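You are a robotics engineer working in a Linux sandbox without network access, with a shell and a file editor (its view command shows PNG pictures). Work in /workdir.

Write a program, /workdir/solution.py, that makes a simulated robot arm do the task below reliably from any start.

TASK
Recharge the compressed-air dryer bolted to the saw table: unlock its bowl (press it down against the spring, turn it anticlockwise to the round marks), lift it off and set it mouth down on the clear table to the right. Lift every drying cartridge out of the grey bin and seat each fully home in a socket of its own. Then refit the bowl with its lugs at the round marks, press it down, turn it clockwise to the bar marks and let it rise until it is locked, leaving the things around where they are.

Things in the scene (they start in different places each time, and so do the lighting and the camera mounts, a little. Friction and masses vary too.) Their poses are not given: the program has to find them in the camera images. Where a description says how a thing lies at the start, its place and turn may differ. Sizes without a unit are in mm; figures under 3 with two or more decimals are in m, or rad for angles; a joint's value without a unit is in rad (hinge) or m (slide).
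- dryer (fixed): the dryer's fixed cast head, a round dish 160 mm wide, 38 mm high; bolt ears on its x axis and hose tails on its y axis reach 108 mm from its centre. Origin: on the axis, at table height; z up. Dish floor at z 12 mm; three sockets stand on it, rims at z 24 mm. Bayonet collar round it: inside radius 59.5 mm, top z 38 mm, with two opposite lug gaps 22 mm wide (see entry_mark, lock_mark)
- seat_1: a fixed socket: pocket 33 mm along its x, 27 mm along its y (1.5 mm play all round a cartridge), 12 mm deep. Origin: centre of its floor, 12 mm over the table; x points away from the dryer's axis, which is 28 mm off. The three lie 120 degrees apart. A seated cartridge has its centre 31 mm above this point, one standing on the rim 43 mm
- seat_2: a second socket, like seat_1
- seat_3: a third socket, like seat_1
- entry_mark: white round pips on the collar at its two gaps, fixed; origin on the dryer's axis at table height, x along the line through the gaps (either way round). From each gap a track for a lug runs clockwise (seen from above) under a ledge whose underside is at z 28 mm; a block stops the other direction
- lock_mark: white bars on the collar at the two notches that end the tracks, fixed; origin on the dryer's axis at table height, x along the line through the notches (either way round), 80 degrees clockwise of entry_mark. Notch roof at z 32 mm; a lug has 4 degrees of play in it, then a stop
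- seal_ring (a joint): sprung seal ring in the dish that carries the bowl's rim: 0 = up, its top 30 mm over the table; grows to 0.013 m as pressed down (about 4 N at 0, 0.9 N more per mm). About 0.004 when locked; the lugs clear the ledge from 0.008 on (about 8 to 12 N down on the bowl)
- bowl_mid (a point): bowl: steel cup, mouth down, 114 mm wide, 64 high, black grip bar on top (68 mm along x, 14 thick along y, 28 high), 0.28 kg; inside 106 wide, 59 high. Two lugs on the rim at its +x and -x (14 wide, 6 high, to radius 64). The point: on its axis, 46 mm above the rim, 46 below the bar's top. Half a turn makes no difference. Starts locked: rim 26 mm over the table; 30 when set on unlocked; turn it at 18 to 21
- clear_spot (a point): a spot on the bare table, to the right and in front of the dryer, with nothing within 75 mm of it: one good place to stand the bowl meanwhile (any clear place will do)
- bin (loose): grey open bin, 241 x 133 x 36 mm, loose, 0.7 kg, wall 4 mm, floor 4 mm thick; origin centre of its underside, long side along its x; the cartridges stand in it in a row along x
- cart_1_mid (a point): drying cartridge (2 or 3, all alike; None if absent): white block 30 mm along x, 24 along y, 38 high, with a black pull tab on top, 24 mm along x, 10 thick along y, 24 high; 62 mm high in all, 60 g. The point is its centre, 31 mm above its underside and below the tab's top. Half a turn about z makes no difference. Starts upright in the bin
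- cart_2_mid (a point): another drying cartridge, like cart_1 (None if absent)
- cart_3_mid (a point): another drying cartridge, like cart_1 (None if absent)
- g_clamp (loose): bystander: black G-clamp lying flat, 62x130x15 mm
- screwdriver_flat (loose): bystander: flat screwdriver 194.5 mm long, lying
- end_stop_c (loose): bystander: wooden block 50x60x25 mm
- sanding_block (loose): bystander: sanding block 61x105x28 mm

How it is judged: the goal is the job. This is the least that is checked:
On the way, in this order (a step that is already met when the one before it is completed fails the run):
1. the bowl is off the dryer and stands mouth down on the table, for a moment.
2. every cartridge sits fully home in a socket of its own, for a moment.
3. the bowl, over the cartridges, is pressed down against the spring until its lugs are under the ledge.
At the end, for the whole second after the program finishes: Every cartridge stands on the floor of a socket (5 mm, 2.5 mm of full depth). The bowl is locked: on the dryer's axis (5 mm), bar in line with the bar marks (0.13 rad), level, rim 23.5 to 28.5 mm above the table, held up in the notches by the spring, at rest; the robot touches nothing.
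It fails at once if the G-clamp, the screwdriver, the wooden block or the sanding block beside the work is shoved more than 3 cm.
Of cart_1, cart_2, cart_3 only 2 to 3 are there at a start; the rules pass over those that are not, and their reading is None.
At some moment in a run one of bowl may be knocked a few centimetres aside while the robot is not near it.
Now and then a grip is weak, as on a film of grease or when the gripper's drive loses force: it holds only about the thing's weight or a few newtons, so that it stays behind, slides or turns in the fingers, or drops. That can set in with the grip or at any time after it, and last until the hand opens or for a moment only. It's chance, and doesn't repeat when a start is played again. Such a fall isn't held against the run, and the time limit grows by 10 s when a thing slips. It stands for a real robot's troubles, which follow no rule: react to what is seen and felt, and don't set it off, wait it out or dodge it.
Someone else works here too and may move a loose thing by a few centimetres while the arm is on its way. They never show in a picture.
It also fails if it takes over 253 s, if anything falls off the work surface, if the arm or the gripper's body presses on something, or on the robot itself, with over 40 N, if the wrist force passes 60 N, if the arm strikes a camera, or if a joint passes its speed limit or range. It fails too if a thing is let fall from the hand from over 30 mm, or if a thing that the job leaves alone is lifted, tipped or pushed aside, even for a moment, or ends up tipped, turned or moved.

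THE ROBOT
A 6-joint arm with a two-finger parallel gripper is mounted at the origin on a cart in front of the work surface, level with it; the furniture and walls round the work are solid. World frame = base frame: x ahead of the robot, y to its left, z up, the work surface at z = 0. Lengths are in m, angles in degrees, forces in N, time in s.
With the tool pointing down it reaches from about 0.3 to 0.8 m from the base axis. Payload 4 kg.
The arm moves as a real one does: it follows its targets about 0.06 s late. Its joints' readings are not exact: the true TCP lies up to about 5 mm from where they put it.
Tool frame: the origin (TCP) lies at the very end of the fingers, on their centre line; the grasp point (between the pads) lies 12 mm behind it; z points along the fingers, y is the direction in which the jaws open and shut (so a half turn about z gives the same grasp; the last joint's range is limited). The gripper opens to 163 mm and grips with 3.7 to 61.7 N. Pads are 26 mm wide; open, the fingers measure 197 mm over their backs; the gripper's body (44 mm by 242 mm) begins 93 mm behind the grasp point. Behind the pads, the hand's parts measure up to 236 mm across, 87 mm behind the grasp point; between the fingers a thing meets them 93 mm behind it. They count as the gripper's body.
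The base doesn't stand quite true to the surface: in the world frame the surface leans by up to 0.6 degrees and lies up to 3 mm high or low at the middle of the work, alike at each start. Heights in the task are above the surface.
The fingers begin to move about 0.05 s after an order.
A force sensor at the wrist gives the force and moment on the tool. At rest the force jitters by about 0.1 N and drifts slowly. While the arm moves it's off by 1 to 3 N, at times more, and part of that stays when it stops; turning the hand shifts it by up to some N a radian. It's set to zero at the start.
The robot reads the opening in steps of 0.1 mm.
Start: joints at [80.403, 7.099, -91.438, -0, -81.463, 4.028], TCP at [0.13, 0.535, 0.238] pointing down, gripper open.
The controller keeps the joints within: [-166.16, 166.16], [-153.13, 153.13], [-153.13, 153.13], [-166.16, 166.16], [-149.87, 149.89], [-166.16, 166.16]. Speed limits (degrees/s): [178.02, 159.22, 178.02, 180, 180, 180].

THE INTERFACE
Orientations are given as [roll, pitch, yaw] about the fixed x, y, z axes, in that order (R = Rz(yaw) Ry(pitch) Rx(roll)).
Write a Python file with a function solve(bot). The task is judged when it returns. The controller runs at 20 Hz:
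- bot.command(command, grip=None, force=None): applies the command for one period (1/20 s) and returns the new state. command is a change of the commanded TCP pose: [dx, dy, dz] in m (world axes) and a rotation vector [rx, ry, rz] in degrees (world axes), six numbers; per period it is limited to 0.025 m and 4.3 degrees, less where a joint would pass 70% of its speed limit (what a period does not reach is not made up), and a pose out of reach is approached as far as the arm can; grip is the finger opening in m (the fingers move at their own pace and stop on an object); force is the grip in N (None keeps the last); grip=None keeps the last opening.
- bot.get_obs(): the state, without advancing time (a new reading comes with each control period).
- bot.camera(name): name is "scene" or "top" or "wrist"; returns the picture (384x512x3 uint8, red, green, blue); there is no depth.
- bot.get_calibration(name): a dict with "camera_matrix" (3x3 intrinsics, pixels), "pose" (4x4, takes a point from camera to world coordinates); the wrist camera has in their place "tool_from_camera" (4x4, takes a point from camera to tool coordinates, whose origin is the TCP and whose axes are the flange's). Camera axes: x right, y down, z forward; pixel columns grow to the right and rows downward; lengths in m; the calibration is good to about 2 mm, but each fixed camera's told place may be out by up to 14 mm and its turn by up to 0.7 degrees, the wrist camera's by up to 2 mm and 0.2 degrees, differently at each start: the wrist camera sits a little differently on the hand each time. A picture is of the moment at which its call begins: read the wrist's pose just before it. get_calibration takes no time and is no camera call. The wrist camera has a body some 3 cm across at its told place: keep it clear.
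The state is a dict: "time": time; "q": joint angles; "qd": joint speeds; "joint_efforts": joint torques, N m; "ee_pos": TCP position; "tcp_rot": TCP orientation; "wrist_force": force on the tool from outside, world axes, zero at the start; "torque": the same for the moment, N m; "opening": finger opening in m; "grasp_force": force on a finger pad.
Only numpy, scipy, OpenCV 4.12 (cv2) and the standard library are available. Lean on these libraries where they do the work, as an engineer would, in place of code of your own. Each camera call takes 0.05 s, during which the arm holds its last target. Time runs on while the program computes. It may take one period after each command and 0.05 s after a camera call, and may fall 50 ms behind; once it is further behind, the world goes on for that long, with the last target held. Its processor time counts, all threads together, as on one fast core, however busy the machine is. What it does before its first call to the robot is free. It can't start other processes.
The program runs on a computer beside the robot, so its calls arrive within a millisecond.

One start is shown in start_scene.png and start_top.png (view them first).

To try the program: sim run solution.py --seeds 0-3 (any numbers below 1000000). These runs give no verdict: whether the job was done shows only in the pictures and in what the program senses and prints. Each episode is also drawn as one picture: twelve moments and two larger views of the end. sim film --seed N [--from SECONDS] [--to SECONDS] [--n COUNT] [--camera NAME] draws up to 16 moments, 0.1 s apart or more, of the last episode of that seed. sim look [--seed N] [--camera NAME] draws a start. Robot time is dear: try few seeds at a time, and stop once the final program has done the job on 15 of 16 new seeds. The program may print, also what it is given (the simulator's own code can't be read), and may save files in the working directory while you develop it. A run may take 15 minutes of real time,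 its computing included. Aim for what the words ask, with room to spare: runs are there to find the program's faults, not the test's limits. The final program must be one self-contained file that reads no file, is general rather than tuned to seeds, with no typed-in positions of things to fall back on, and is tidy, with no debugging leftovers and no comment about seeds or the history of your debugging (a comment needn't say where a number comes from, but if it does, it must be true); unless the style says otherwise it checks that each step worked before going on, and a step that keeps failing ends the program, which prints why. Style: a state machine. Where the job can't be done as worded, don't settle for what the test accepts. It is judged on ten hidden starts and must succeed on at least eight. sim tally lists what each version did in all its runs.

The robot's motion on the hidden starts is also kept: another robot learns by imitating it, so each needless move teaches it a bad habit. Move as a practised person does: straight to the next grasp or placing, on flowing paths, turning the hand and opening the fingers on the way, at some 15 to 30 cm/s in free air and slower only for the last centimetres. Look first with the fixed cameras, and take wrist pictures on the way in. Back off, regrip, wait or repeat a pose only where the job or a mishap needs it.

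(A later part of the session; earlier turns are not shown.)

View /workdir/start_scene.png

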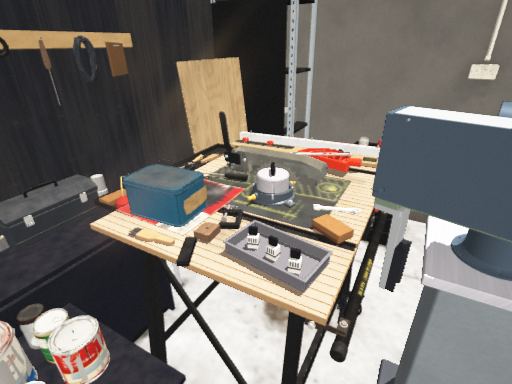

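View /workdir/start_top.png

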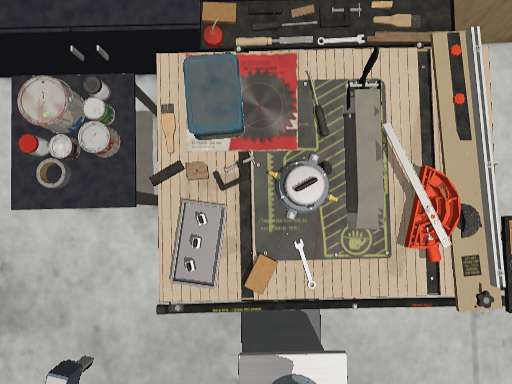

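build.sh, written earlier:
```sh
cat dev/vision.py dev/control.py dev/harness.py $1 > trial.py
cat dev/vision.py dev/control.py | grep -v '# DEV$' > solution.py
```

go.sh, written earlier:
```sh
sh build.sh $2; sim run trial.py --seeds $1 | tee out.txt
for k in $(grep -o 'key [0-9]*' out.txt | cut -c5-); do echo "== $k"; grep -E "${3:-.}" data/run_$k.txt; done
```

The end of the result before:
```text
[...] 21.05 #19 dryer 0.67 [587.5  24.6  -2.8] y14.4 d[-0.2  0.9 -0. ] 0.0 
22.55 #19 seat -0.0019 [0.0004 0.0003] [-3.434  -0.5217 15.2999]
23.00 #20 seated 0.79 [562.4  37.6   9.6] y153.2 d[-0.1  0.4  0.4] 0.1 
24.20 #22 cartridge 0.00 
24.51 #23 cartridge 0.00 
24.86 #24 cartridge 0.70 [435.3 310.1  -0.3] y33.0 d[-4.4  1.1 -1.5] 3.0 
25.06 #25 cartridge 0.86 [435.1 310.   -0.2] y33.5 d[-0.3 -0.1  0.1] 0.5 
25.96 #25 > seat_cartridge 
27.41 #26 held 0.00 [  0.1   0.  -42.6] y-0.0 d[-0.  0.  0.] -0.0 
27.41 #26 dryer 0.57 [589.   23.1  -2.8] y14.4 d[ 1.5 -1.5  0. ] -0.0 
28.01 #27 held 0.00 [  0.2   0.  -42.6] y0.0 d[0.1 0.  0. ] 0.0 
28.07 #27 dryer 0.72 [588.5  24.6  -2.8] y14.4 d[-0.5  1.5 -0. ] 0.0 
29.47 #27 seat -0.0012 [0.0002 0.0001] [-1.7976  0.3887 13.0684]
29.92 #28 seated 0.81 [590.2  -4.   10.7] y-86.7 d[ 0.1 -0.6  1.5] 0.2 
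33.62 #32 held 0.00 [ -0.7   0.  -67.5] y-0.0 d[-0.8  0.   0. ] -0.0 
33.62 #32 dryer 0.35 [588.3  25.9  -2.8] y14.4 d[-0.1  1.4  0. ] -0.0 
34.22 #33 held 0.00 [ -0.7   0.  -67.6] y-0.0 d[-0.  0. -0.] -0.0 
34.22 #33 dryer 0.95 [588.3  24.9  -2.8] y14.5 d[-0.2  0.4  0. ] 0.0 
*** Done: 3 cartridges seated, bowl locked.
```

```bash
cd /workdir && python3 - <<'E'
from dev.u import *
d=pickle.load(open('data/run_9252.pkl','rb')); ims=[]
for i,pose in ((7,frame((.4351,.310,-.0002),33.5)),(7,frame((.5007,.3079,-.0006),33.8)),(14,frame((.5703,.2871,-.0003),22.3)),(15,frame((.5703,.2871,-.0003),22.3)),(22,frame((.4351,.310,-.0002),33.5)),(23,frame((.4351,.310,-.0002),33.5))):
    v=mkview(d['pics'][i],d['shift']); m=fit([v],CARTRIDGE,pose,(10,10,3,.05,.05,15)); print(i,show(m),round(contrast(v,CARTRIDGE,m.pose),2)); ims.append(draw(v,CARTRIDGE,pose,5,60))
S=MARKS+turned(SOCKETS,d['turn'])
for i in (10,11,17):
    v=mkview(d['pics'][i],d['shift']); v.hide(CARTRIDGE,handpose(d['pics'][i]['obs'])@frame((0,0,-.0428))); ims.append(draw(v,S,d['dryer'],3,100))
save('v.png',grid(ims,3))
E
```

View /workdir/v.png

```text
7 0.44 [434.6 310.7  -0.5] yaw 33.2 tilt [-0.  0.] 2.43
7 0.42 [500.2 309.5  -0.9] yaw 34.2 tilt [-0. -0.] 2.08
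14 0.46 [569.4 287.9  -1. ] yaw 22.0 tilt [-0.  0.] 2.45
15 0.51 [568.2 289.1  -1.3] yaw 21.6 tilt [0. 0.] 2.86
22 0.40 [434.5 310.5  -0.4] yaw 33.6 tilt [-0.  0.] 2.53
23 0.39 [431.4 311.5  -0.2] yaw 31.6 tilt [0. 0.] 3.09
```

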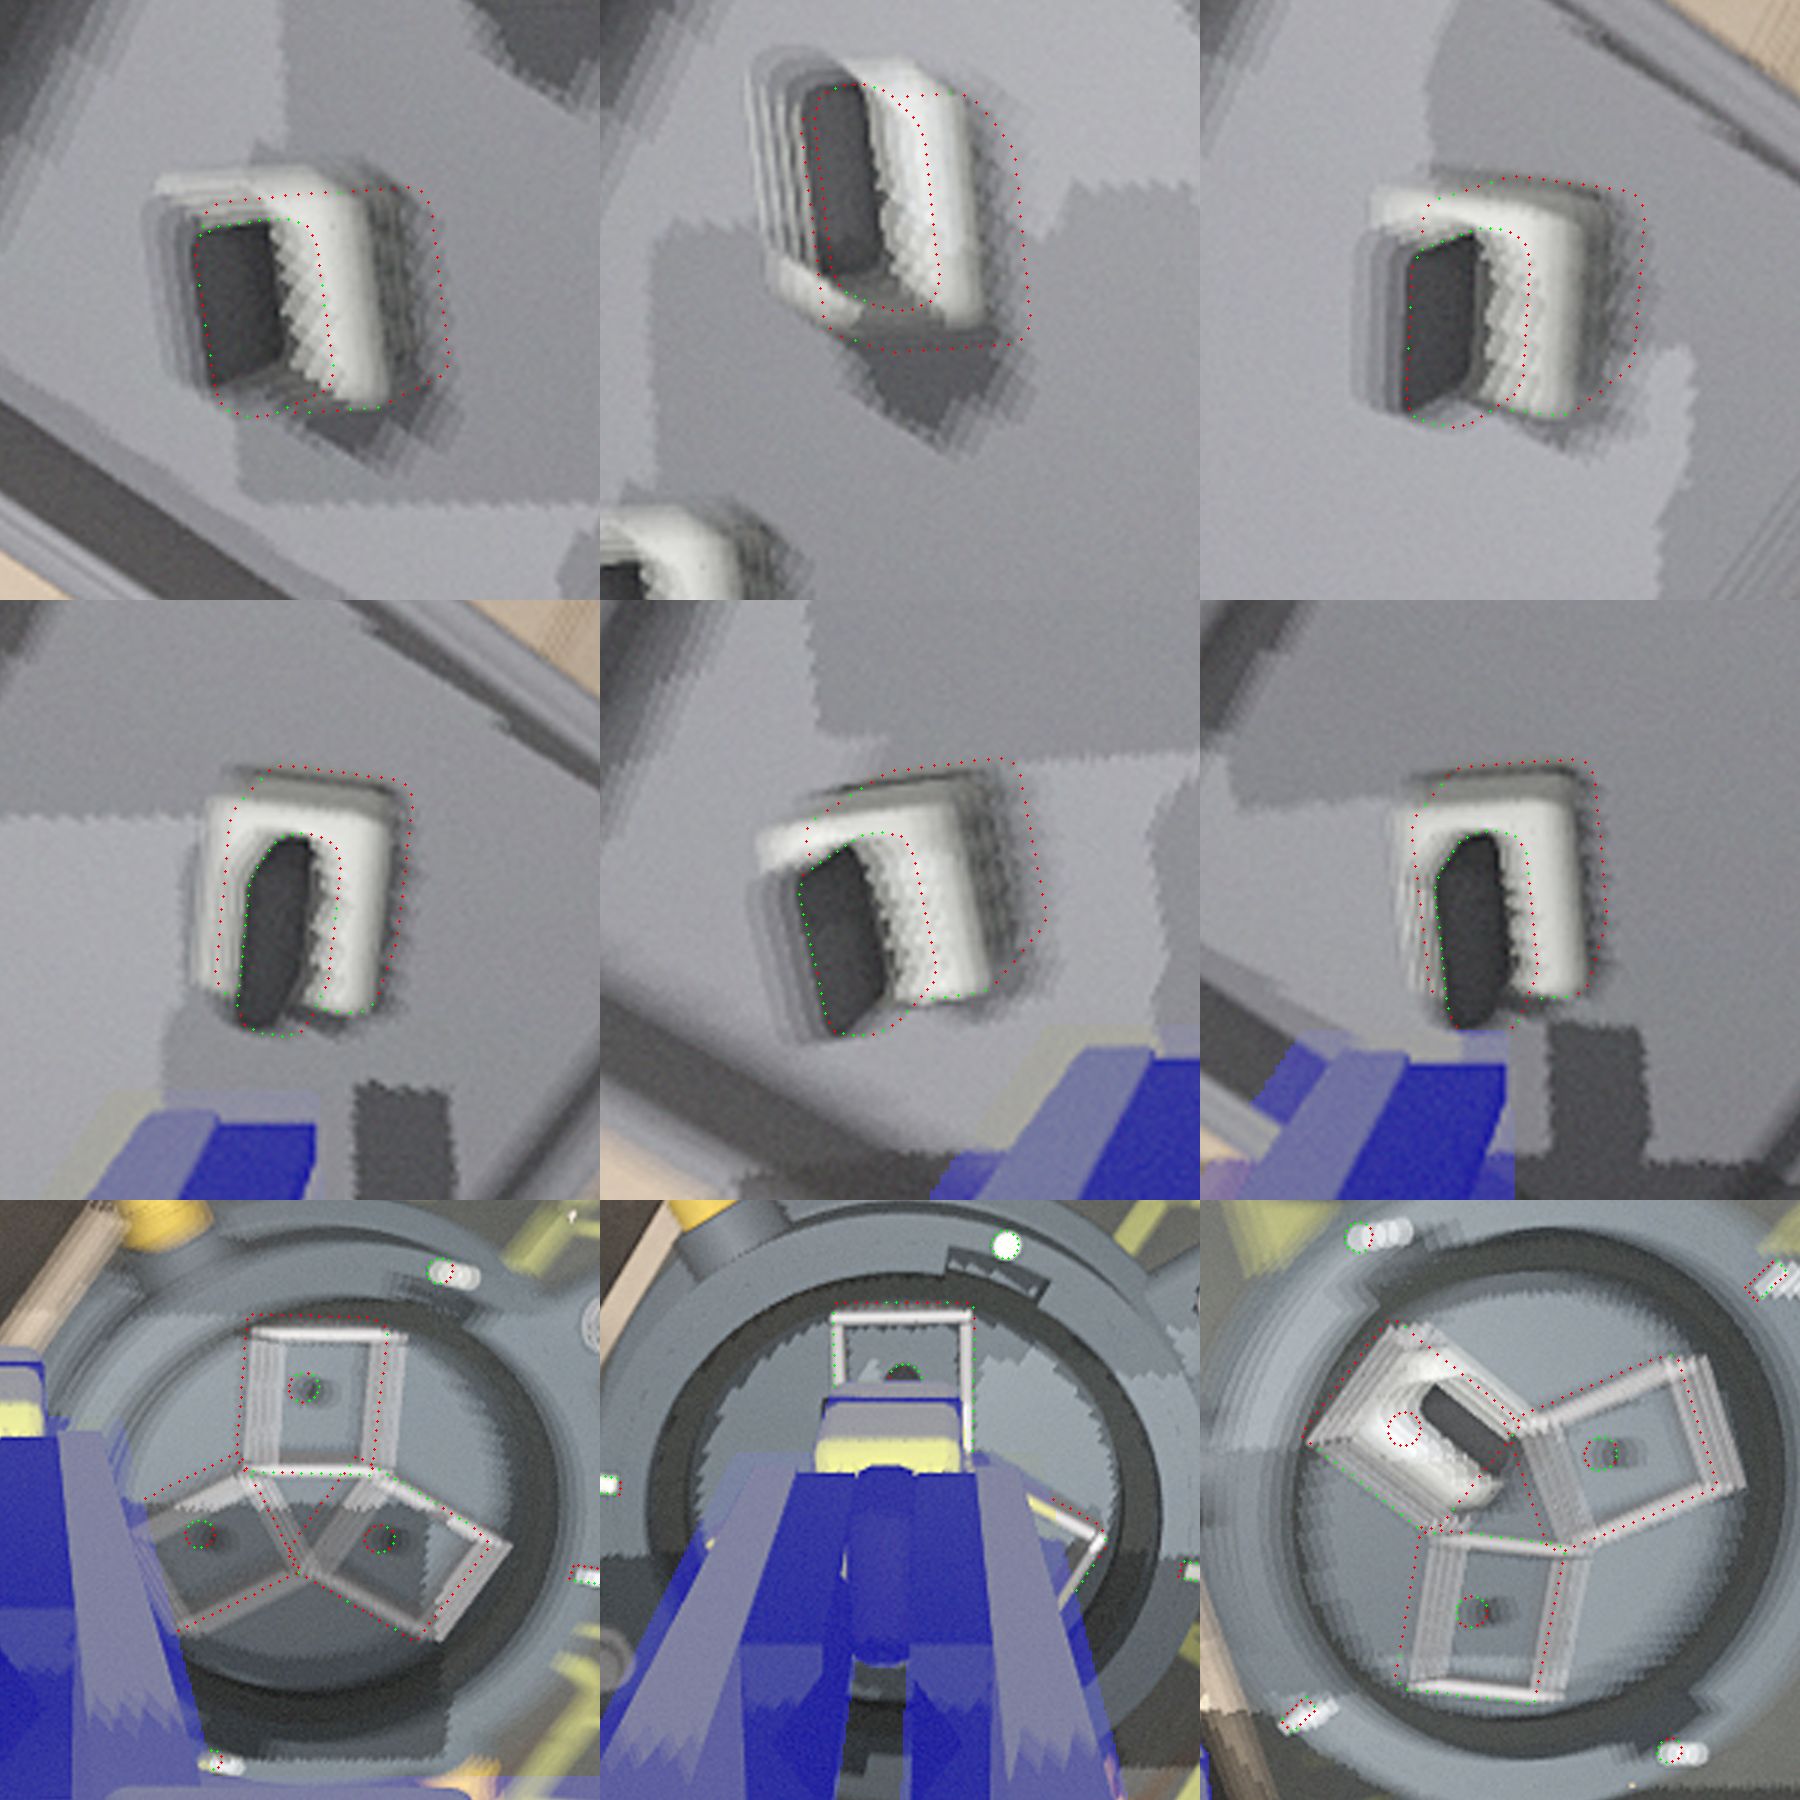

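```bash
cd /workdir && python3 - <<'E'
from dev.u import *
import glob
for f in sorted(glob.glob('data/run_*.pkl')):
    d=pickle.load(open(f,'rb')); L=d['log']; T=np.array([l[1]['time'] for l in L]); rows=[]
    for n in d['notes']:
        w=n.replace('[',' ').replace(']',' ').split()
        if len(w)>7 and w[2] in('dryer','cartridge','bowl') and float(w[3])>.45:
            p=d['pics'][int(w[1][1:])]; k=np.searchsorted(T,p['obs']['time']-0.03)-1
            v=(p['obs']['ee_pos']-L[k][1]['ee_pos'])/(p['obs']['time']-T[k]); rows.append((w[2],p['obs']['time'],np.array(w[4:6],float),v))
    taus=[];fin=[]
    for a,b in zip(rows,rows[1:]):
        dv=(a[3]-b[3])[:2]
        if a[0]==b[0] and b[1]-a[1]<1 and length(dv)>.1 and length(a[2]-b[2])<12: taus.append((a[2]-b[2])@dv/(dv@dv)); fin.append([length(b[3][:2]),b[3][2],length(a[3][:2])])
    print(f,'lag ms',np.round(np.median(taus),1),np.round(taus).tolist()[:10],'final v, early v',np.round(np.median(fin,0),3))
E
```

```text
data/run_0995.pkl lag ms -0.6 [-1.0, 2.0, 2.0, -1.0, -0.0, -10.0, -1.0] final v, early v [ 0.038 -0.087  0.286]
data/run_2974.pkl lag ms 0.1 [10.0, 2.0, -1.0, 2.0, -1.0, 1.0, 0.0, -2.0, 0.0, -1.0] final v, early v [ 0.036 -0.088  0.283]
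data/run_3847.pkl lag ms -0.0 [26.0, -0.0, 0.0, -1.0, 1.0, -2.0, 3.0, 0.0, -1.0, -0.0] final v, early v [ 0.039 -0.084  0.286]
data/run_5076.pkl lag ms 0.5 [1.0, 1.0, -1.0, -1.0, 1.0, -1.0, 0.0, 1.0] final v, early v [ 0.031 -0.088  0.285]
data/run_5380.pkl lag ms 4.7 [6.0, 5.0, 5.0, 4.0, 9.0, 3.0, 4.0, 4.0, 5.0] final v, early v [ 0.033 -0.093  0.283]
data/run_5522.pkl lag ms -0.6 [-1.0, 2.0, -2.0, 4.0, -2.0] final v, early v [ 0.038 -0.094  0.279]
data/run_7963.pkl lag ms 3.9 [5.0, 4.0, 4.0, 4.0, 3.0, 4.0] final v, early v [ 0.037 -0.088  0.287]
data/run_8245.pkl lag ms -0.8 [-4.0, 1.0, -1.0, 1.0, -0.0, 0.0, -1.0, -2.0, -1.0, -1.0] final v, early v [ 0.034 -0.092  0.286]
data/run_9027.pkl lag ms -0.2 [-1.0, 12.0, 1.0, -1.0, 1.0, -1.0, 1.0, -1.0, -14.0, 0.0] final v, early v [ 0.038 -0.091  0.281]
data/run_9252.pkl lag ms 8.3 [11.0, 26.0, 8.0, 8.0, 6.0, 8.0] final v, early v [ 0.039 -0.093  0.23 ]
```

```bash
cd /workdir && python3 - <<'E'
p='dev/control.py'; s=open(p).read()
def rep(a,b,n=1):
    global s
    assert s.count(a)==n,(a,s.count(a)); s=s.replace(a,b)
rep('''        """A picture, taken at self.pose; the period it costs is made up either side of it."""
        self.step(lead=1)
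        self.read(self.bot.get_obs())
        self.owed = 1
''','''        """A picture, taken at self.seen_from; the period it costs is made up either side of it."""
        before, then = self.pose, self.state["time"]
        self.step(lead=1)
        self.read(self.bot.get_obs())
        rate = (self.pose - before) / (self.state["time"] - then)
        self.seen_from, self.owed = self.pose - HALF_EXPOSURE * rate, 1
''')
rep('''        self.clipped = False ''','''        self.seen_from = self.pose    # the hand's pose midway through the last picture's exposure
        self.clipped = False ''')
rep("COLLISION_FORCE = 42.0\n","HALF_EXPOSURE = 0.004\nCOLLISION_FORCE = 42.0\n")
rep('''    def turning(self):''','''    def fast(self):
        """Whether the hand moves so fast that a wrist picture may be smeared."""
        return length(self.across.velocity) > 0.08

    def turning(self):''')
rep("return self.wrist_view(rgb, self.arm.pose)","return self.wrist_view(rgb, self.arm.seen_from)")
rep("view.hide(shape, self.arm.pose @ self.held)","view.hide(shape, self.arm.seen_from @ self.held)")
rep('''        """Refine the dryer's pose from its marks and its sockets."""
''','''        """Refine the dryer's pose from its marks and its sockets; False if they don't match."""
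        if self.arm.fast():
            return True
''')
rep('''            match = track(view, CARTRIDGE, moved_to(self.cartridge, (*self.cartridge[:2, 3], floor)), 0.07, 3.0)
''','''            guess = moved_to(self.cartridge, (*self.cartridge[:2, 3], floor))
            match = track(view, CARTRIDGE, guess, 0.03 if arm.fast() else 0.07, 3.0)
''')
open(p,'w').write(s)
E
sh build.sh; python3 -m py_compile solution.py && awk 'length>120' solution.py | wc -l; sim run solution.py --seeds 104-107
```

```text
0
seed 104: ran (45.01 s, 0.86 s of it while the program computed)
  peaks (forces smoothed over 0.04 s; joint_speed as a share of its limit): {'wrist_N': 25.36, 'joint_speed': 0.61}; upsets: ['bowl knocked at 26.8 s']
  printed:
    4.9 s, unlock: the bowl doesn't turn with the hand
    32.7 s, take_bowl: the wrist camera doesn't find it where it should be
    Done: 3 cartridges seated, bowl locked.
seed 105: ran (38.96 s, 0.06 s of it while the program computed)
  peaks (forces smoothed over 0.04 s; joint_speed as a share of its limit): {'wrist_N': 18.22, 'joint_speed': 0.62}
  printed:
    Done: 3 cartridges seated, bowl locked.
seed 106: ran (32.6 s)
  peaks (forces smoothed over 0.04 s; joint_speed as a share of its limit): {'wrist_N': 20.24, 'joint_speed': 0.57}
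  printed:
    Done: 2 cartridges seated, bowl locked.
seed 107: ran (71.28 s, 0.78 s of it while the program computed)
  peaks (forces smoothed over 0.04 s; joint_speed as a share of its limit): {'wrist_N': 16.23, 'joint_speed': 0.61}; upsets: ['bowl knocked at 17.0 s']
  printed:
    31.6 s, take_bowl: the wrist camera doesn't find it where it should be
    39.2 s, refit_bowl: the bowl met the collar
    40.7 s, refit_bowl: the bowl met the collar
    52.8 s, refit_bowl: the bowl met the collar
    54.4 s, refit_bowl: the bowl met the collar
    Done: 3 cartridges seated, bowl locked.
seed 104 drawn, picture: /workdir/pics/film_32_104.png
seed 105 drawn, picture: /workdir/pics/film_32_105.png
seed 106 drawn, picture: /workdir/pics/film_32_106.png
seed 107 drawn, picture: /workdir/pics/film_32_107.png
4 run
```

```bash
cd /workdir && sim film --seed 107 --from 30.2 --to 41.2 --n 16 --camera wrist; sim film --seed 104 --from 31.2 --to 32.7 --n 8 --camera wrist; sim tally | tail -1
```

View /workdir/pics/part_4_107.png

View /workdir/pics/part_5_104.png

```text
picture: /workdir/pics/part_4_107.png
picture: /workdir/pics/part_5_104.png
version 14, solution.py as it stands: 4 runs, on seeds 104-107; peak wrist force 25 N, highest fall 0 mm, largest shift of a thing to be left alone 0 mm
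```

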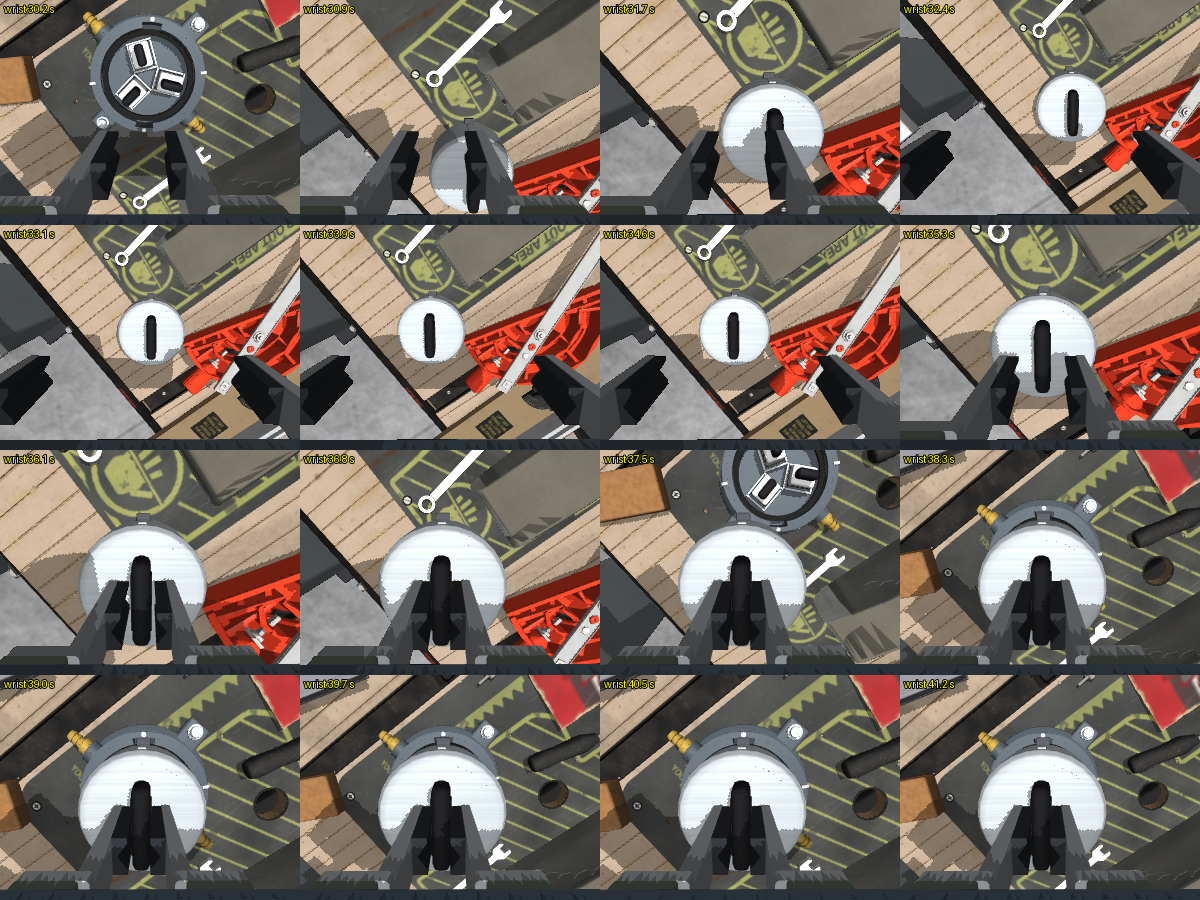

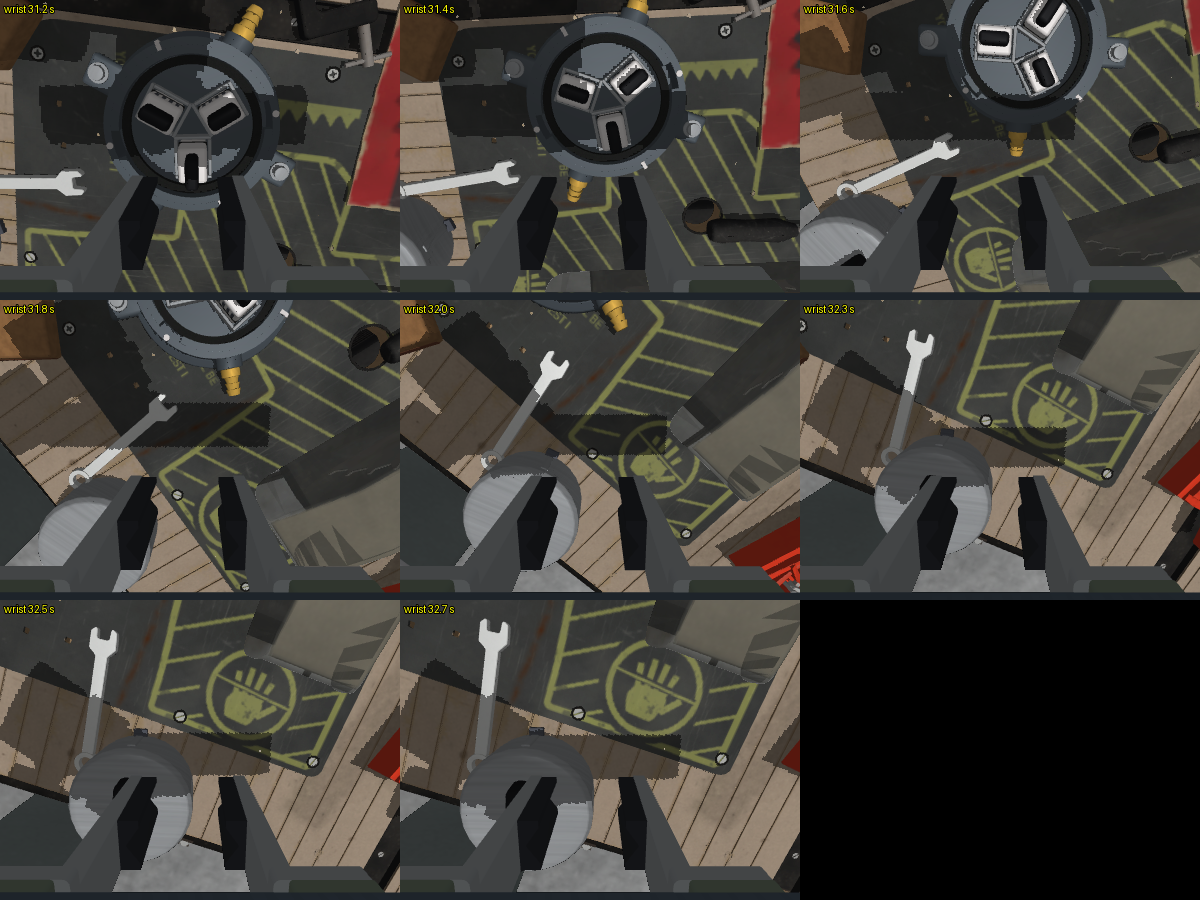

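```bash
cd /workdir && sh go.sh 107 "" '\*\*\*|held|dryer|bowl|parked|seal|found|table|pressed|locked' | awk '!/seat_cart/' | tail -60
```

```text
    Done: 3 cartridges seated, bowl locked.
seed 107 drawn, picture: /workdir/pics/film_33_107.png
1 run
== 7289
 0.15 #0 > grip_on_dryer 
 2.55 #1 bowl 0.90 [571.6  11.   23.3] y155.0 d[ 0.7 15.7 -2.7] 0.3 
 3.10 #2 bowl 0.96 [571.8   9.7  22.8] y155.2 d[ 0.2 -1.3 -0.5] 0.1 
 4.05 #2 table -0.003 -0.0032
 4.65 #2 pressed -0.0001 13.1877
 6.50 #2 > park_bowl 
 6.60 #3 held 1.00 [  0.9  -0.2 -68.1] y0.0 lean 1 axis[-0.01  0.    1.  ] x[1.   0.   0.01] d[ 1.  -0.2 -4.2] 0.0 
 8.30 #4 held 0.00 [  1.1  -0.1 -68.1] y0.0 lean 1 axis[-0.01  0.    1.  ] x[1.   0.   0.01] d[ 0.2  0.  -0. ] 0.0 
 9.40 #4 parked 1.00 [ 406.9 -254.7   -4.4] y54.2 9.5858
14.40 #8 held 0.00 [  0.4   0.  -43. ] y0.0 d[0.4 0.  0. ] 0.0 
15.00 #9 held 0.00 [  0.4   0.  -43. ] y0.0 d[-0.  0.  0.] 0.0 
15.00 #9 dryer 0.72 [572.3   9.8  -2.9] y54.2 d[ 0.2 -0.3  0. ] -0.0 
20.60 #14 held 0.00 [  0.1   0.  -42.5] y0.0 d[0.2 0.  0. ] 0.0 
21.20 #15 held 0.00 [ -0.    0.  -42.5] y0.0 d[-0.1  0.   0. ] 0.0 
21.20 #15 dryer 0.79 [572.1  10.1  -3. ] y54.1 d[-0.2  0.3  0. ] -0.1 
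27.35 #20 held 0.00 [  0.1   0.  -42.5] y0.0 d[0.3 0.  0. ] 0.0 
27.95 #21 held 0.00 [  0.1   0.  -42.4] y0.0 d[0.1 0.  0. ] 0.0 
27.95 #21 dryer 0.71 [572.1   9.8  -2.9] y54.1 d[-0.  -0.3  0. ] -0.1 
29.80 #22 > take_bowl 
31.05 #23 bowl 0.00 
31.20 #24 bowl 0.00 
31.55 #25 bowl 0.00 
31.65 #26 bowl 0.00 
31.75 #27 bowl 0.00 
*** 31.7 s, take_bowl: the wrist camera doesn't find it where it should be
31.75 #27 > find_bowl 
34.87 #29 found 0.91 [ 424.8 -281.8   -6. ] y54.6 lean 1 axis[-0.01 -0.01  1.  ] x[0.58 0.81 0.01] 
34.87 #29 > take_bowl 
34.97 #30 bowl 0.93 [ 424.3 -282.5   -6. ] y54.7 d[-0.5 -0.7  0. ] 0.2 
35.32 #31 bowl 0.91 [ 424.4 -283.2   -5.9] y54.7 d[ 0.1 -0.6  0.1] -0.0 
36.72 #31 > refit_bowl 
38.22 #32 held 0.00 [ -1.    0.  -68.7] y0.0 d[-0.7  0.   0.1] 0.0 
38.82 #33 held 0.00 [ -0.9   0.  -68.6] y0.0 d[0.  0.  0.1] 0.0 
38.82 #33 dryer 0.92 [572.1  10.   -2.9] y54.1 d[0.  0.2 0. ] -0.0 
39.72 #33 seal 0.0054
*** 39.7 s, refit_bowl: the bowl met the collar
39.72 #33 > refit_bowl 
40.27 #34 held 0.00 [ -1.    0.  -68.6] y0.0 d[-0.  0.  0.] 0.0 
40.27 #34 dryer 0.88 [572.3  10.2  -3. ] y54.1 d[0.2 0.2 0. ] 0.0 
41.32 #34 seal 0.0041
*** 41.3 s, refit_bowl: the bowl met the collar
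41.32 #34 > park_bowl 
41.77 #35 held 0.00 [ -0.9   0.  -68.5] y0.0 d[0.1 0.  0. ] 0.0 
43.37 #36 held 0.00 [ -0.8   0.  -68.5] y0.0 d[0.1 0.  0. ] 0.0 
44.52 #36 parked 1.00 [ 407.2 -254.4   -4.6] y54.1 6.1627
47.67 #38 > take_bowl 
48.82 #39 bowl 0.87 [ 408.4 -252.2   -4.7] y54.2 d[ 1.2  2.2 -0.1] 0.1 
49.32 #40 bowl 0.93 [ 407.7 -253.3   -4.6] y54.3 d[-0.6 -1.2  0.1] 0.2 
50.42 #40 > refit_bowl 
51.82 #41 held 0.00 [ -0.7   0.  -67.6] y0.0 d[-0.6  0.   0. ] 0.0 
52.42 #42 held 0.00 [ -0.7   0.  -67.6] y0.0 d[ 0.1  0.  -0. ] 0.0 
52.42 #42 dryer 0.91 [572.1  10.   -2.9] y54.1 d[-0.2 -0.1  0. ] -0.0 
53.57 #42 seal 0.0002
54.07 #42 pressed 0.0033 14.6789
56.57 #43 locked 0.94 [571.2  10.2  21.5] y-25.3 d[-0.9  0.1 -1.5] 0.7 
*** Done: 3 cartridges seated, bowl locked.
```

```bash
cd /workdir && python3 tr.py 7289 39.2 39.85; python3 tr.py 7289 40.9 41.45; python3 tr.py 7289 53.0 53.8; python3 tr.py 7289 36.3 36.8;python3 tr.py 7289 50.0 50.5; python3 - <<'E'
from dev.u import *
d=pickle.load(open('data/run_7289.pkl','rb')); ims=[]; S=any_shade(BOWL)
def hv(p):
    v=View(p['img'],p['cal']['camera_matrix'],frame(d['shift'])@FLIP@p['cal']['tool_from_camera']); v.hide(fingers(p['obs']['opening']),frame()); v.hidden[345:]=1; return v
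for i,pose in ((3,frame((0,0,-.064))),(4,frame((0,0,-.064))),(33,frame((-.0009,0,-.0686))),(34,frame((-.0009,0,-.0686))),(42,frame((-.0007,0,-.0676)))):
    v=hv(d['pics'][i]); ims.append(draw(v,S,pose,2,150))
    for sl in ((2,.1,.3,.05,.1,.1),(3,.1,4,.05,.1,.1),(3,1,4,2,3,1)):
        print(i,'   ',sl,show(fit([v],S,pose,sl,(4,3,2,2))))
save('v.png',grid(ims,3))
E
```

View /workdir/v.png

```text
39.22 [572.7  11.1 109.2] err [-0.   0.3  2. ] v [ 15.   1. -38.] yaw 54.1 F [ 0.6 -0.1 -2.6] [ 0.02 -0.01  0.  ] op 13.9 22.0
39.27 [573.2  11.1 107.9] err [0.5 0.4 1.6] v [ 10.   1. -26.] yaw 54.1 F [ 0.3 -0.2 -2.5] [ 0.01 -0.03 -0.  ] op 13.9 22.0
39.32 [573.3  11.2 107. ] err [0.6 0.4 1.7] v [  1.   0. -18.] yaw 54.1 F [ 0.3 -0.1 -2.5] [ 0.02 -0.02 -0.  ] op 13.9 22.0
39.37 [573.1  11.1 106.3] err [0.4 0.4 2. ] v [ -3.  -0. -15.] yaw 54.1 F [-0.3 -0.  -2.6] [ 0.02 -0.01 -0.02] op 13.9 22.0
39.42 [573.   11.1 105.5] err [0.3 0.4 2.3] v [ -3.  -0. -14.] yaw 54.1 F [ 0.2  0.4 -2.4] [ 0.01 -0.   -0.  ] op 13.9 22.0
39.47 [572.9  11.1 104.8] err [0.2 0.4 2.5] v [ -0.  -0. -15.] yaw 54.1 F [-0.  -0.3 -2.3] [ 0.01  0.   -0.01] op 13.9 22.0
39.52 [573.   11.1 103.9] err [0.3 0.4 2.6] v [  2.   0. -18.] yaw 54.1 F [-0.1  0.4 -2.2] [ 0. -0.  0.] op 13.9 22.0
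39.57 [573.1  11.1 102.8] err [0.4 0.4 2.6] v [  1.   0. -21.] yaw 54.1 F [-0.2  1.  -2. ] [-0.01 -0.01 -0.  ] op 13.9 22.0
39.62 [573.   11.1 101.7] err [0.3 0.4 2.4] v [ -1.  -0. -23.] yaw 54.1 F [-0.6  0.2 -2.2] [ 0.01 -0.01  0.  ] op 13.9 22.0
39.67 [572.9  11.1 100.5] err [0.2 0.4 2.2] v [ -2.  -0. -24.] yaw 54.1 F [-0.2  0.1  0.4] [ 0.04  0.02 -0.01] op 13.9 22.0
39.72 [573.   11.1  99.7] err [0.3 0.3 2.4] v [  2.  -0. -16.] yaw 54.1 F [-1.4 -2.9  9. ] [-0.17  0.3  -0.01] op 13.9 22.0
39.77 [573.   11.1  99.3] err [ 0.3  0.3 -2. ] v [ 0. -0. -6.] yaw 54.1 F [-1.6 -3.1  9.2] [-0.18  0.38 -0.  ] op 13.9 22.1
39.82 [572.6  11.1  99.6] err [-0.1  0.3 -5.8] v [-8.  0.  4.] yaw 54.1 F [1.2 1.4 2.4] [ 0.47 -0.31 -0.03] op 13.9 22.0
40.92 [572.8  10.8 106.7] err [-0.1 -0.1  1.6] v [ -7.  -1. -19.] yaw 54.1 F [ 0.7  0.5 -2.7] [0.   0.02 0.01] op 13.9 22.0
40.97 [572.7  10.8 106.1] err [-0.1 -0.1  2. ] v [ -1.  -0. -13.] yaw 54.1 F [ 0.2  0.3 -2.3] [0.   0.02 0.01] op 13.9 22.0
41.02 [573.   10.9 105.5] err [ 0.1 -0.1  2.4] v [  5.   1. -11.] yaw 54.1 F [ 0.2  0.6 -2.1] [0.01 0.   0.01] op 13.9 22.0
41.07 [573.3  10.9 104.8] err [ 0.5 -0.1  2.7] v [  6.   1. -15.] yaw 54.1 F [ 0.5  0.2 -2.1] [ 0.01 -0.01  0.  ] op 13.9 22.0
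41.12 [573.4  10.9 103.8] err [ 0.6 -0.1  2.7] v [  2.   0. -20.] yaw 54.1 F [ 0.4 -0.2 -2.1] [ 0.01 -0.02  0.02] op 13.9 22.0
41.17 [573.3  10.9 102.6] err [ 0.4 -0.1  2.5] v [ -3.  -0. -24.] yaw 54.1 F [-0.   0.  -1.8] [ 0.   -0.01  0.01] op 13.9 22.0
41.22 [573.   10.9 101.3] err [ 0.1 -0.1  2.3] v [ -6.  -0. -25.] yaw 54.1 F [-0.1 -0.6 -2. ] [ 0.01 -0.   -0.  ] op 13.9 22.0
41.27 [572.8  10.8 100.1] err [-0.1 -0.1  2.1] v [ -4.  -0. -24.] yaw 54.1 F [ 0.2 -0.1 -0.9] [-0.03  0.01 -0.  ] op 13.9 22.0
41.32 [572.9  10.7  99.4] err [ 0.  -0.3  2.3] v [  3.  -3. -15.] yaw 54.1 F [-1.4 -1.9  7.8] [0.13 0.32 0.08] op 13.9 22.0
41.37 [572.9  10.6  98.9] err [ 0.1 -0.4 -2.1] v [ 1. -2. -8.] yaw 54.1 F [-0.8 -1.9  6.6] [0.04 0.08 0.08] op 13.9 22.0
41.42 [572.8  10.6  99.1] err [-0.1 -0.4 -5.9] v [-4. -0.  4.] yaw 54.0 F [ 1.9 -0.2  0.6] [ 0.17 -0.36 -0.02] op 13.9 22.0
53.02 [572.8  10.7 104.7] err [0.3 0.1 2.2] v [ -3.  -0. -15.] yaw 54.1 F [-0.1 -0.1 -2.3] [-0. -0. -0.] op 13.9 22.0
53.07 [572.8  10.7 104. ] err [0.3 0.1 2.5] v [ -1.  -0. -15.] yaw 54.1 F [ 0.4 -0.3 -2.8] [0.01 0.02 0.01] op 13.9 22.0
53.12 [572.9  10.7 103.1] err [0.4 0.1 2.6] v [  1.   0. -18.] yaw 54.1 F [ 0.3 -0.1 -1.9] [0.02 0.   0.01] op 13.9 22.0
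53.17 [572.9  10.7 102.1] err [0.4 0.1 2.6] v [  1.   0. -21.] yaw 54.1 F [ 0.3 -0.2 -2.2] [ 0.01 -0.01  0.  ] op 13.9 22.0
53.22 [572.9  10.7 100.9] err [0.4 0.1 2.4] v [ -1.   0. -23.] yaw 54.1 F [-0.4 -0.4 -1.8] [ 0.01 -0.01 -0.01] op 13.9 22.0
53.27 [572.8  10.7  99.7] err [0.3 0.1 2.2] v [ -2.  -1. -24.] yaw 54.1 F [ 0.6 -0.9 -2.9] [-0.22 -0.01  0.  ] op 13.9 22.0
53.32 [572.7  10.7  98.5] err [0.2 0.1 2.1] v [ -2.  -0. -23.] yaw 54.1 F [ 0.6 -1.3 -2.1] [-0.32 -0.02  0.  ] op 13.9 22.0
53.37 [572.6  10.6  97.4] err [0.1 0.1 1.9] v [ -2.  -0. -23.] yaw 54.1 F [ 0.1 -2.  -1.7] [-0.42 -0.03 -0.01] op 13.9 22.0
53.42 [572.6  10.7  96.4] err [0.1 0.1 1.9] v [ -0.   0. -21.] yaw 54.1 F [ 0.3 -1.2 -2. ] [-0.45 -0.03 -0.  ] op 13.9 22.0
53.47 [572.6  10.6  95.4] err [0.1 0.1 1.9] v [  1.  -0. -20.] yaw 54.1 F [ 0.3 -1.5 -1.9] [-0.49 -0.03 -0.  ] op 13.9 22.0
53.52 [572.7  10.7  94.4] err [0.2 0.1 1.9] v [  2.   0. -19.] yaw 54.1 F [ 0.7 -1.5  2.4] [-0.46 -0.02 -0.01] op 13.9 22.0
53.57 [572.8  10.7  93.7] err [0.3 0.1 2.2] v [  1.   0. -15.] yaw 54.1 F [-0.2 -2.1  3.2] [-0.52  0.26 -0.01] op 13.9 22.0
53.62 [572.8  10.7  93. ] err [0.3 0.1 0.5] v [ -0.  -0. -13.] yaw 54.1 F [ 0.3 -1.7  3.3] [-0.55  0.14 -0.01] op 13.9 40.0
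53.67 [572.8  10.7  92.9] err [0.3 0.1 1.7] v [ 0.  0. -2.] yaw 54.1 F [ 0.1 -1.8  3.4] [-0.54  0.14 -0.02] op 13.9 40.0
53.72 [572.9  10.7  92.7] err [0.4 0.1 2.8] v [ 2.  0. -4.] yaw 54.1 F [-1.5 -2.1  4.2] [-0.62  0.58 -0.01] op 13.9 40.0
53.77 [572.9  10.7  91.9] err [0.4 0.1 3.2] v [  0.  -0. -16.] yaw 54.1 F [-2.3 -1.5  4.8] [-0.63  0.7  -0.03] op 13.9 40.0
36.32 [ 424.6 -283.    65.9] err [0.2 0.2 1.7] v [  0.  -0. -28.] yaw 54.7 F [ 0.3  0.4 -0.3] [ 0.   -0.    0.01] op 37.9 0.0
36.37 [ 424.6 -283.    65. ] err [0.2 0.2 1.7] v [  0.  -0. -19.] yaw 54.7 F [-0.   0.  -0.4] [ 0.02  0.   -0.  ] op 37.9 0.0
36.42 [ 424.7 -283.1   64.3] err [0.4 0.1 2.1] v [  3.  -2. -14.] yaw 54.7 F [-0.3  0.1 -0.2] [ 0.01  0.   -0.01] op 37.9 0.0
36.47 [ 424.9 -283.2   63.6] err [0.5 0.  2.4] v [  4.  -2. -13.] yaw 54.7 F [0.4 0.3 0.1] [0.   0.   0.01] op 37.9 0.0
36.52 [ 424.8 -283.1   62.9] err [ 0.4  0.1 -0.2] v [ -2.   1. -14.] yaw 54.7 F [ 0.3 -0.  -0.3] [ 0.01  0.   -0.  ] op 37.9 0.0
36.57 [ 424.8 -283.1   62.9] err [ 0.4  0.1 -0.2] v [-1.  1. -1.] yaw 54.7 F [ 0.2 -0.3  0.2] [-0.01 -0.    0.01] op 33.7 0.0
36.62 [ 424.8 -283.1   62.9] err [ 0.4  0.1 -0.3] v [-0.  0. -0.] yaw 54.7 F [ 0.3 -0.4 -0.1] [ 0.01 -0.01  0.01] op 25.8 0.0
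36.67 [ 424.8 -283.1   62.9] err [ 0.4  0.1 -0.3] v [-0. -0. -0.] yaw 54.7 F [ 0.1 -0.2 -0. ] [ 0.01 -0.01  0.01] op 16.6 0.0
36.72 [ 424.6 -283.    62.9] err [ 0.2  0.2 -0.3] v [-3.  2.  0.] yaw 54.7 F [ 0.1 -0.1  0.8] [-0.01 -0.06  0.  ] op 13.9 22.0
36.77 [ 424.4 -282.9   62.9] err [ 0.   0.3 -1.9] v [-4.  2.  0.] yaw 54.7 F [ 0.9 -0.5 -1.7] [-0.04 -0.11  0.01] op 13.9 22.0
50.02 [ 407.8 -253.3   66.1] err [0.1 0.  1.6] v [  1.   0. -26.] yaw 54.3 F [-0.4  0.1 -0.4] [0.01 0.   0.  ] op 37.9 0.0
50.07 [ 408.  -253.3   65.2] err [ 0.2 -0.   1.7] v [  2.  -1. -17.] yaw 54.3 F [-0.5 -0.2 -0.5] [ 0.01  0.   -0.01] op 37.9 0.0
50.12 [ 408.2 -253.5   64.5] err [ 0.4 -0.1  2.1] v [  4.  -2. -13.] yaw 54.3 F [-0.5  0.   0. ] [ 0.02 -0.    0.  ] op 37.9 0.0
50.17 [ 408.3 -253.6   63.8] err [ 0.6 -0.2  2.4] v [  3.  -2. -14.] yaw 54.3 F [-0.  -0.4  0.2] [ 0. -0. -0.] op 37.9 0.0
50.22 [ 408.2 -253.5   63.1] err [ 0.5 -0.2 -0.2] v [ -3.   2. -15.] yaw 54.3 F [-0.3  0.3 -0. ] [0.   0.01 0.  ] op 37.9 0.0
50.27 [ 408.1 -253.4   63. ] err [ 0.4 -0.1 -0.3] v [-2.  1. -2.] yaw 54.3 F [0.  0.1 0.1] [-0. -0.  0.] op 33.7 0.0
50.32 [ 408.1 -253.4   63. ] err [ 0.4 -0.1 -0.3] v [ 0. -0.  0.] yaw 54.3 F [0.  0.2 0.1] [-0.   -0.01  0.  ] op 25.8 0.0
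50.37 [ 408.1 -253.4   63. ] err [ 0.4 -0.1 -0.3] v [-0.  0. -0.] yaw 54.3 F [0.3 0.  0.1] [-0.01 -0.01  0.  ] op 16.6 0.0
50.42 [ 407.9 -253.3   63. ] err [ 0.2 -0.  -0.3] v [-3.  2.  0.] yaw 54.3 F [ 0.1 -0.1 -0. ] [-0.06 -0.07  0.  ] op 13.9 22.0
50.47 [ 407.7 -253.1   63. ] err [-0.   0.2 -2. ] v [-5.  4.  0.] yaw 54.3 F [-0.3 -0.1 -2.1] [-0.03 -0.11 -0.  ] op 13.9 22.0
3     (2, 0.1, 0.3, 0.05, 0.1, 0.1) 0.46 [  0.4   0.  -64. ] yaw 0.0 tilt [-0. -0.]
3     (3, 0.1, 4, 0.05, 0.1, 0.1) 0.70 [  0.4  -0.  -67.6] yaw 0.0 tilt [ 0. -0.]
3     (3, 1, 4, 2, 3, 1) 0.90 [  1.   -0.3 -67.8] yaw 0.1 tilt [-0.3 -0.9]
4     (2, 0.1, 0.3, 0.05, 0.1, 0.1) 0.46 [  0.7   0.  -64. ] yaw 0.0 tilt [-0. -0.]
4     (3, 0.1, 4, 0.05, 0.1, 0.1) 0.79 [  0.6   0.  -67.8] yaw 0.0 tilt [-0. -0.]
4     (3, 1, 4, 2, 3, 1) 0.88 [  1.    0.  -68.1] yaw 0.1 tilt [-0.  -0.5]
33     (2, 0.1, 0.3, 0.05, 0.1, 0.1) 0.70 [ -0.9   0.  -68.5] yaw 0.0 tilt [-0. -0.]
33     (3, 0.1, 4, 0.05, 0.1, 0.1) 0.79 [ -0.7   0.  -67.4] yaw 0.0 tilt [-0. -0.]
33     (3, 1, 4, 2, 3, 1) 0.86 [ -0.3   0.2 -67.8] yaw 0.0 tilt [ 0.  -0.6]
34     (2, 0.1, 0.3, 0.05, 0.1, 0.1) 0.57 [ -1.    0.  -68.6] yaw 0.0 tilt [-0. -0.]
34     (3, 0.1, 4, 0.05, 0.1, 0.1) 0.66 [ -0.6   0.  -67.5] yaw 0.0 tilt [-0. -0.]
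34     (3, 1, 4, 2, 3, 1) 0.77 [  0.3   0.4 -67.9] yaw 0.1 tilt [ 0.1 -1.1]
42     (2, 0.1, 0.3, 0.05, 0.1, 0.1) 0.73 [ -0.7   0.  -67.6] yaw 0.0 tilt [-0. -0.]
42     (3, 0.1, 4, 0.05, 0.1, 0.1) 0.72 [ -0.7   0.  -67.7] yaw 0.0 tilt [-0. -0.]
42     (3, 1, 4, 2, 3, 1) 0.86 [ -0.3   0.1 -68.1] yaw 0.1 tilt [-0.  -0.6]
```

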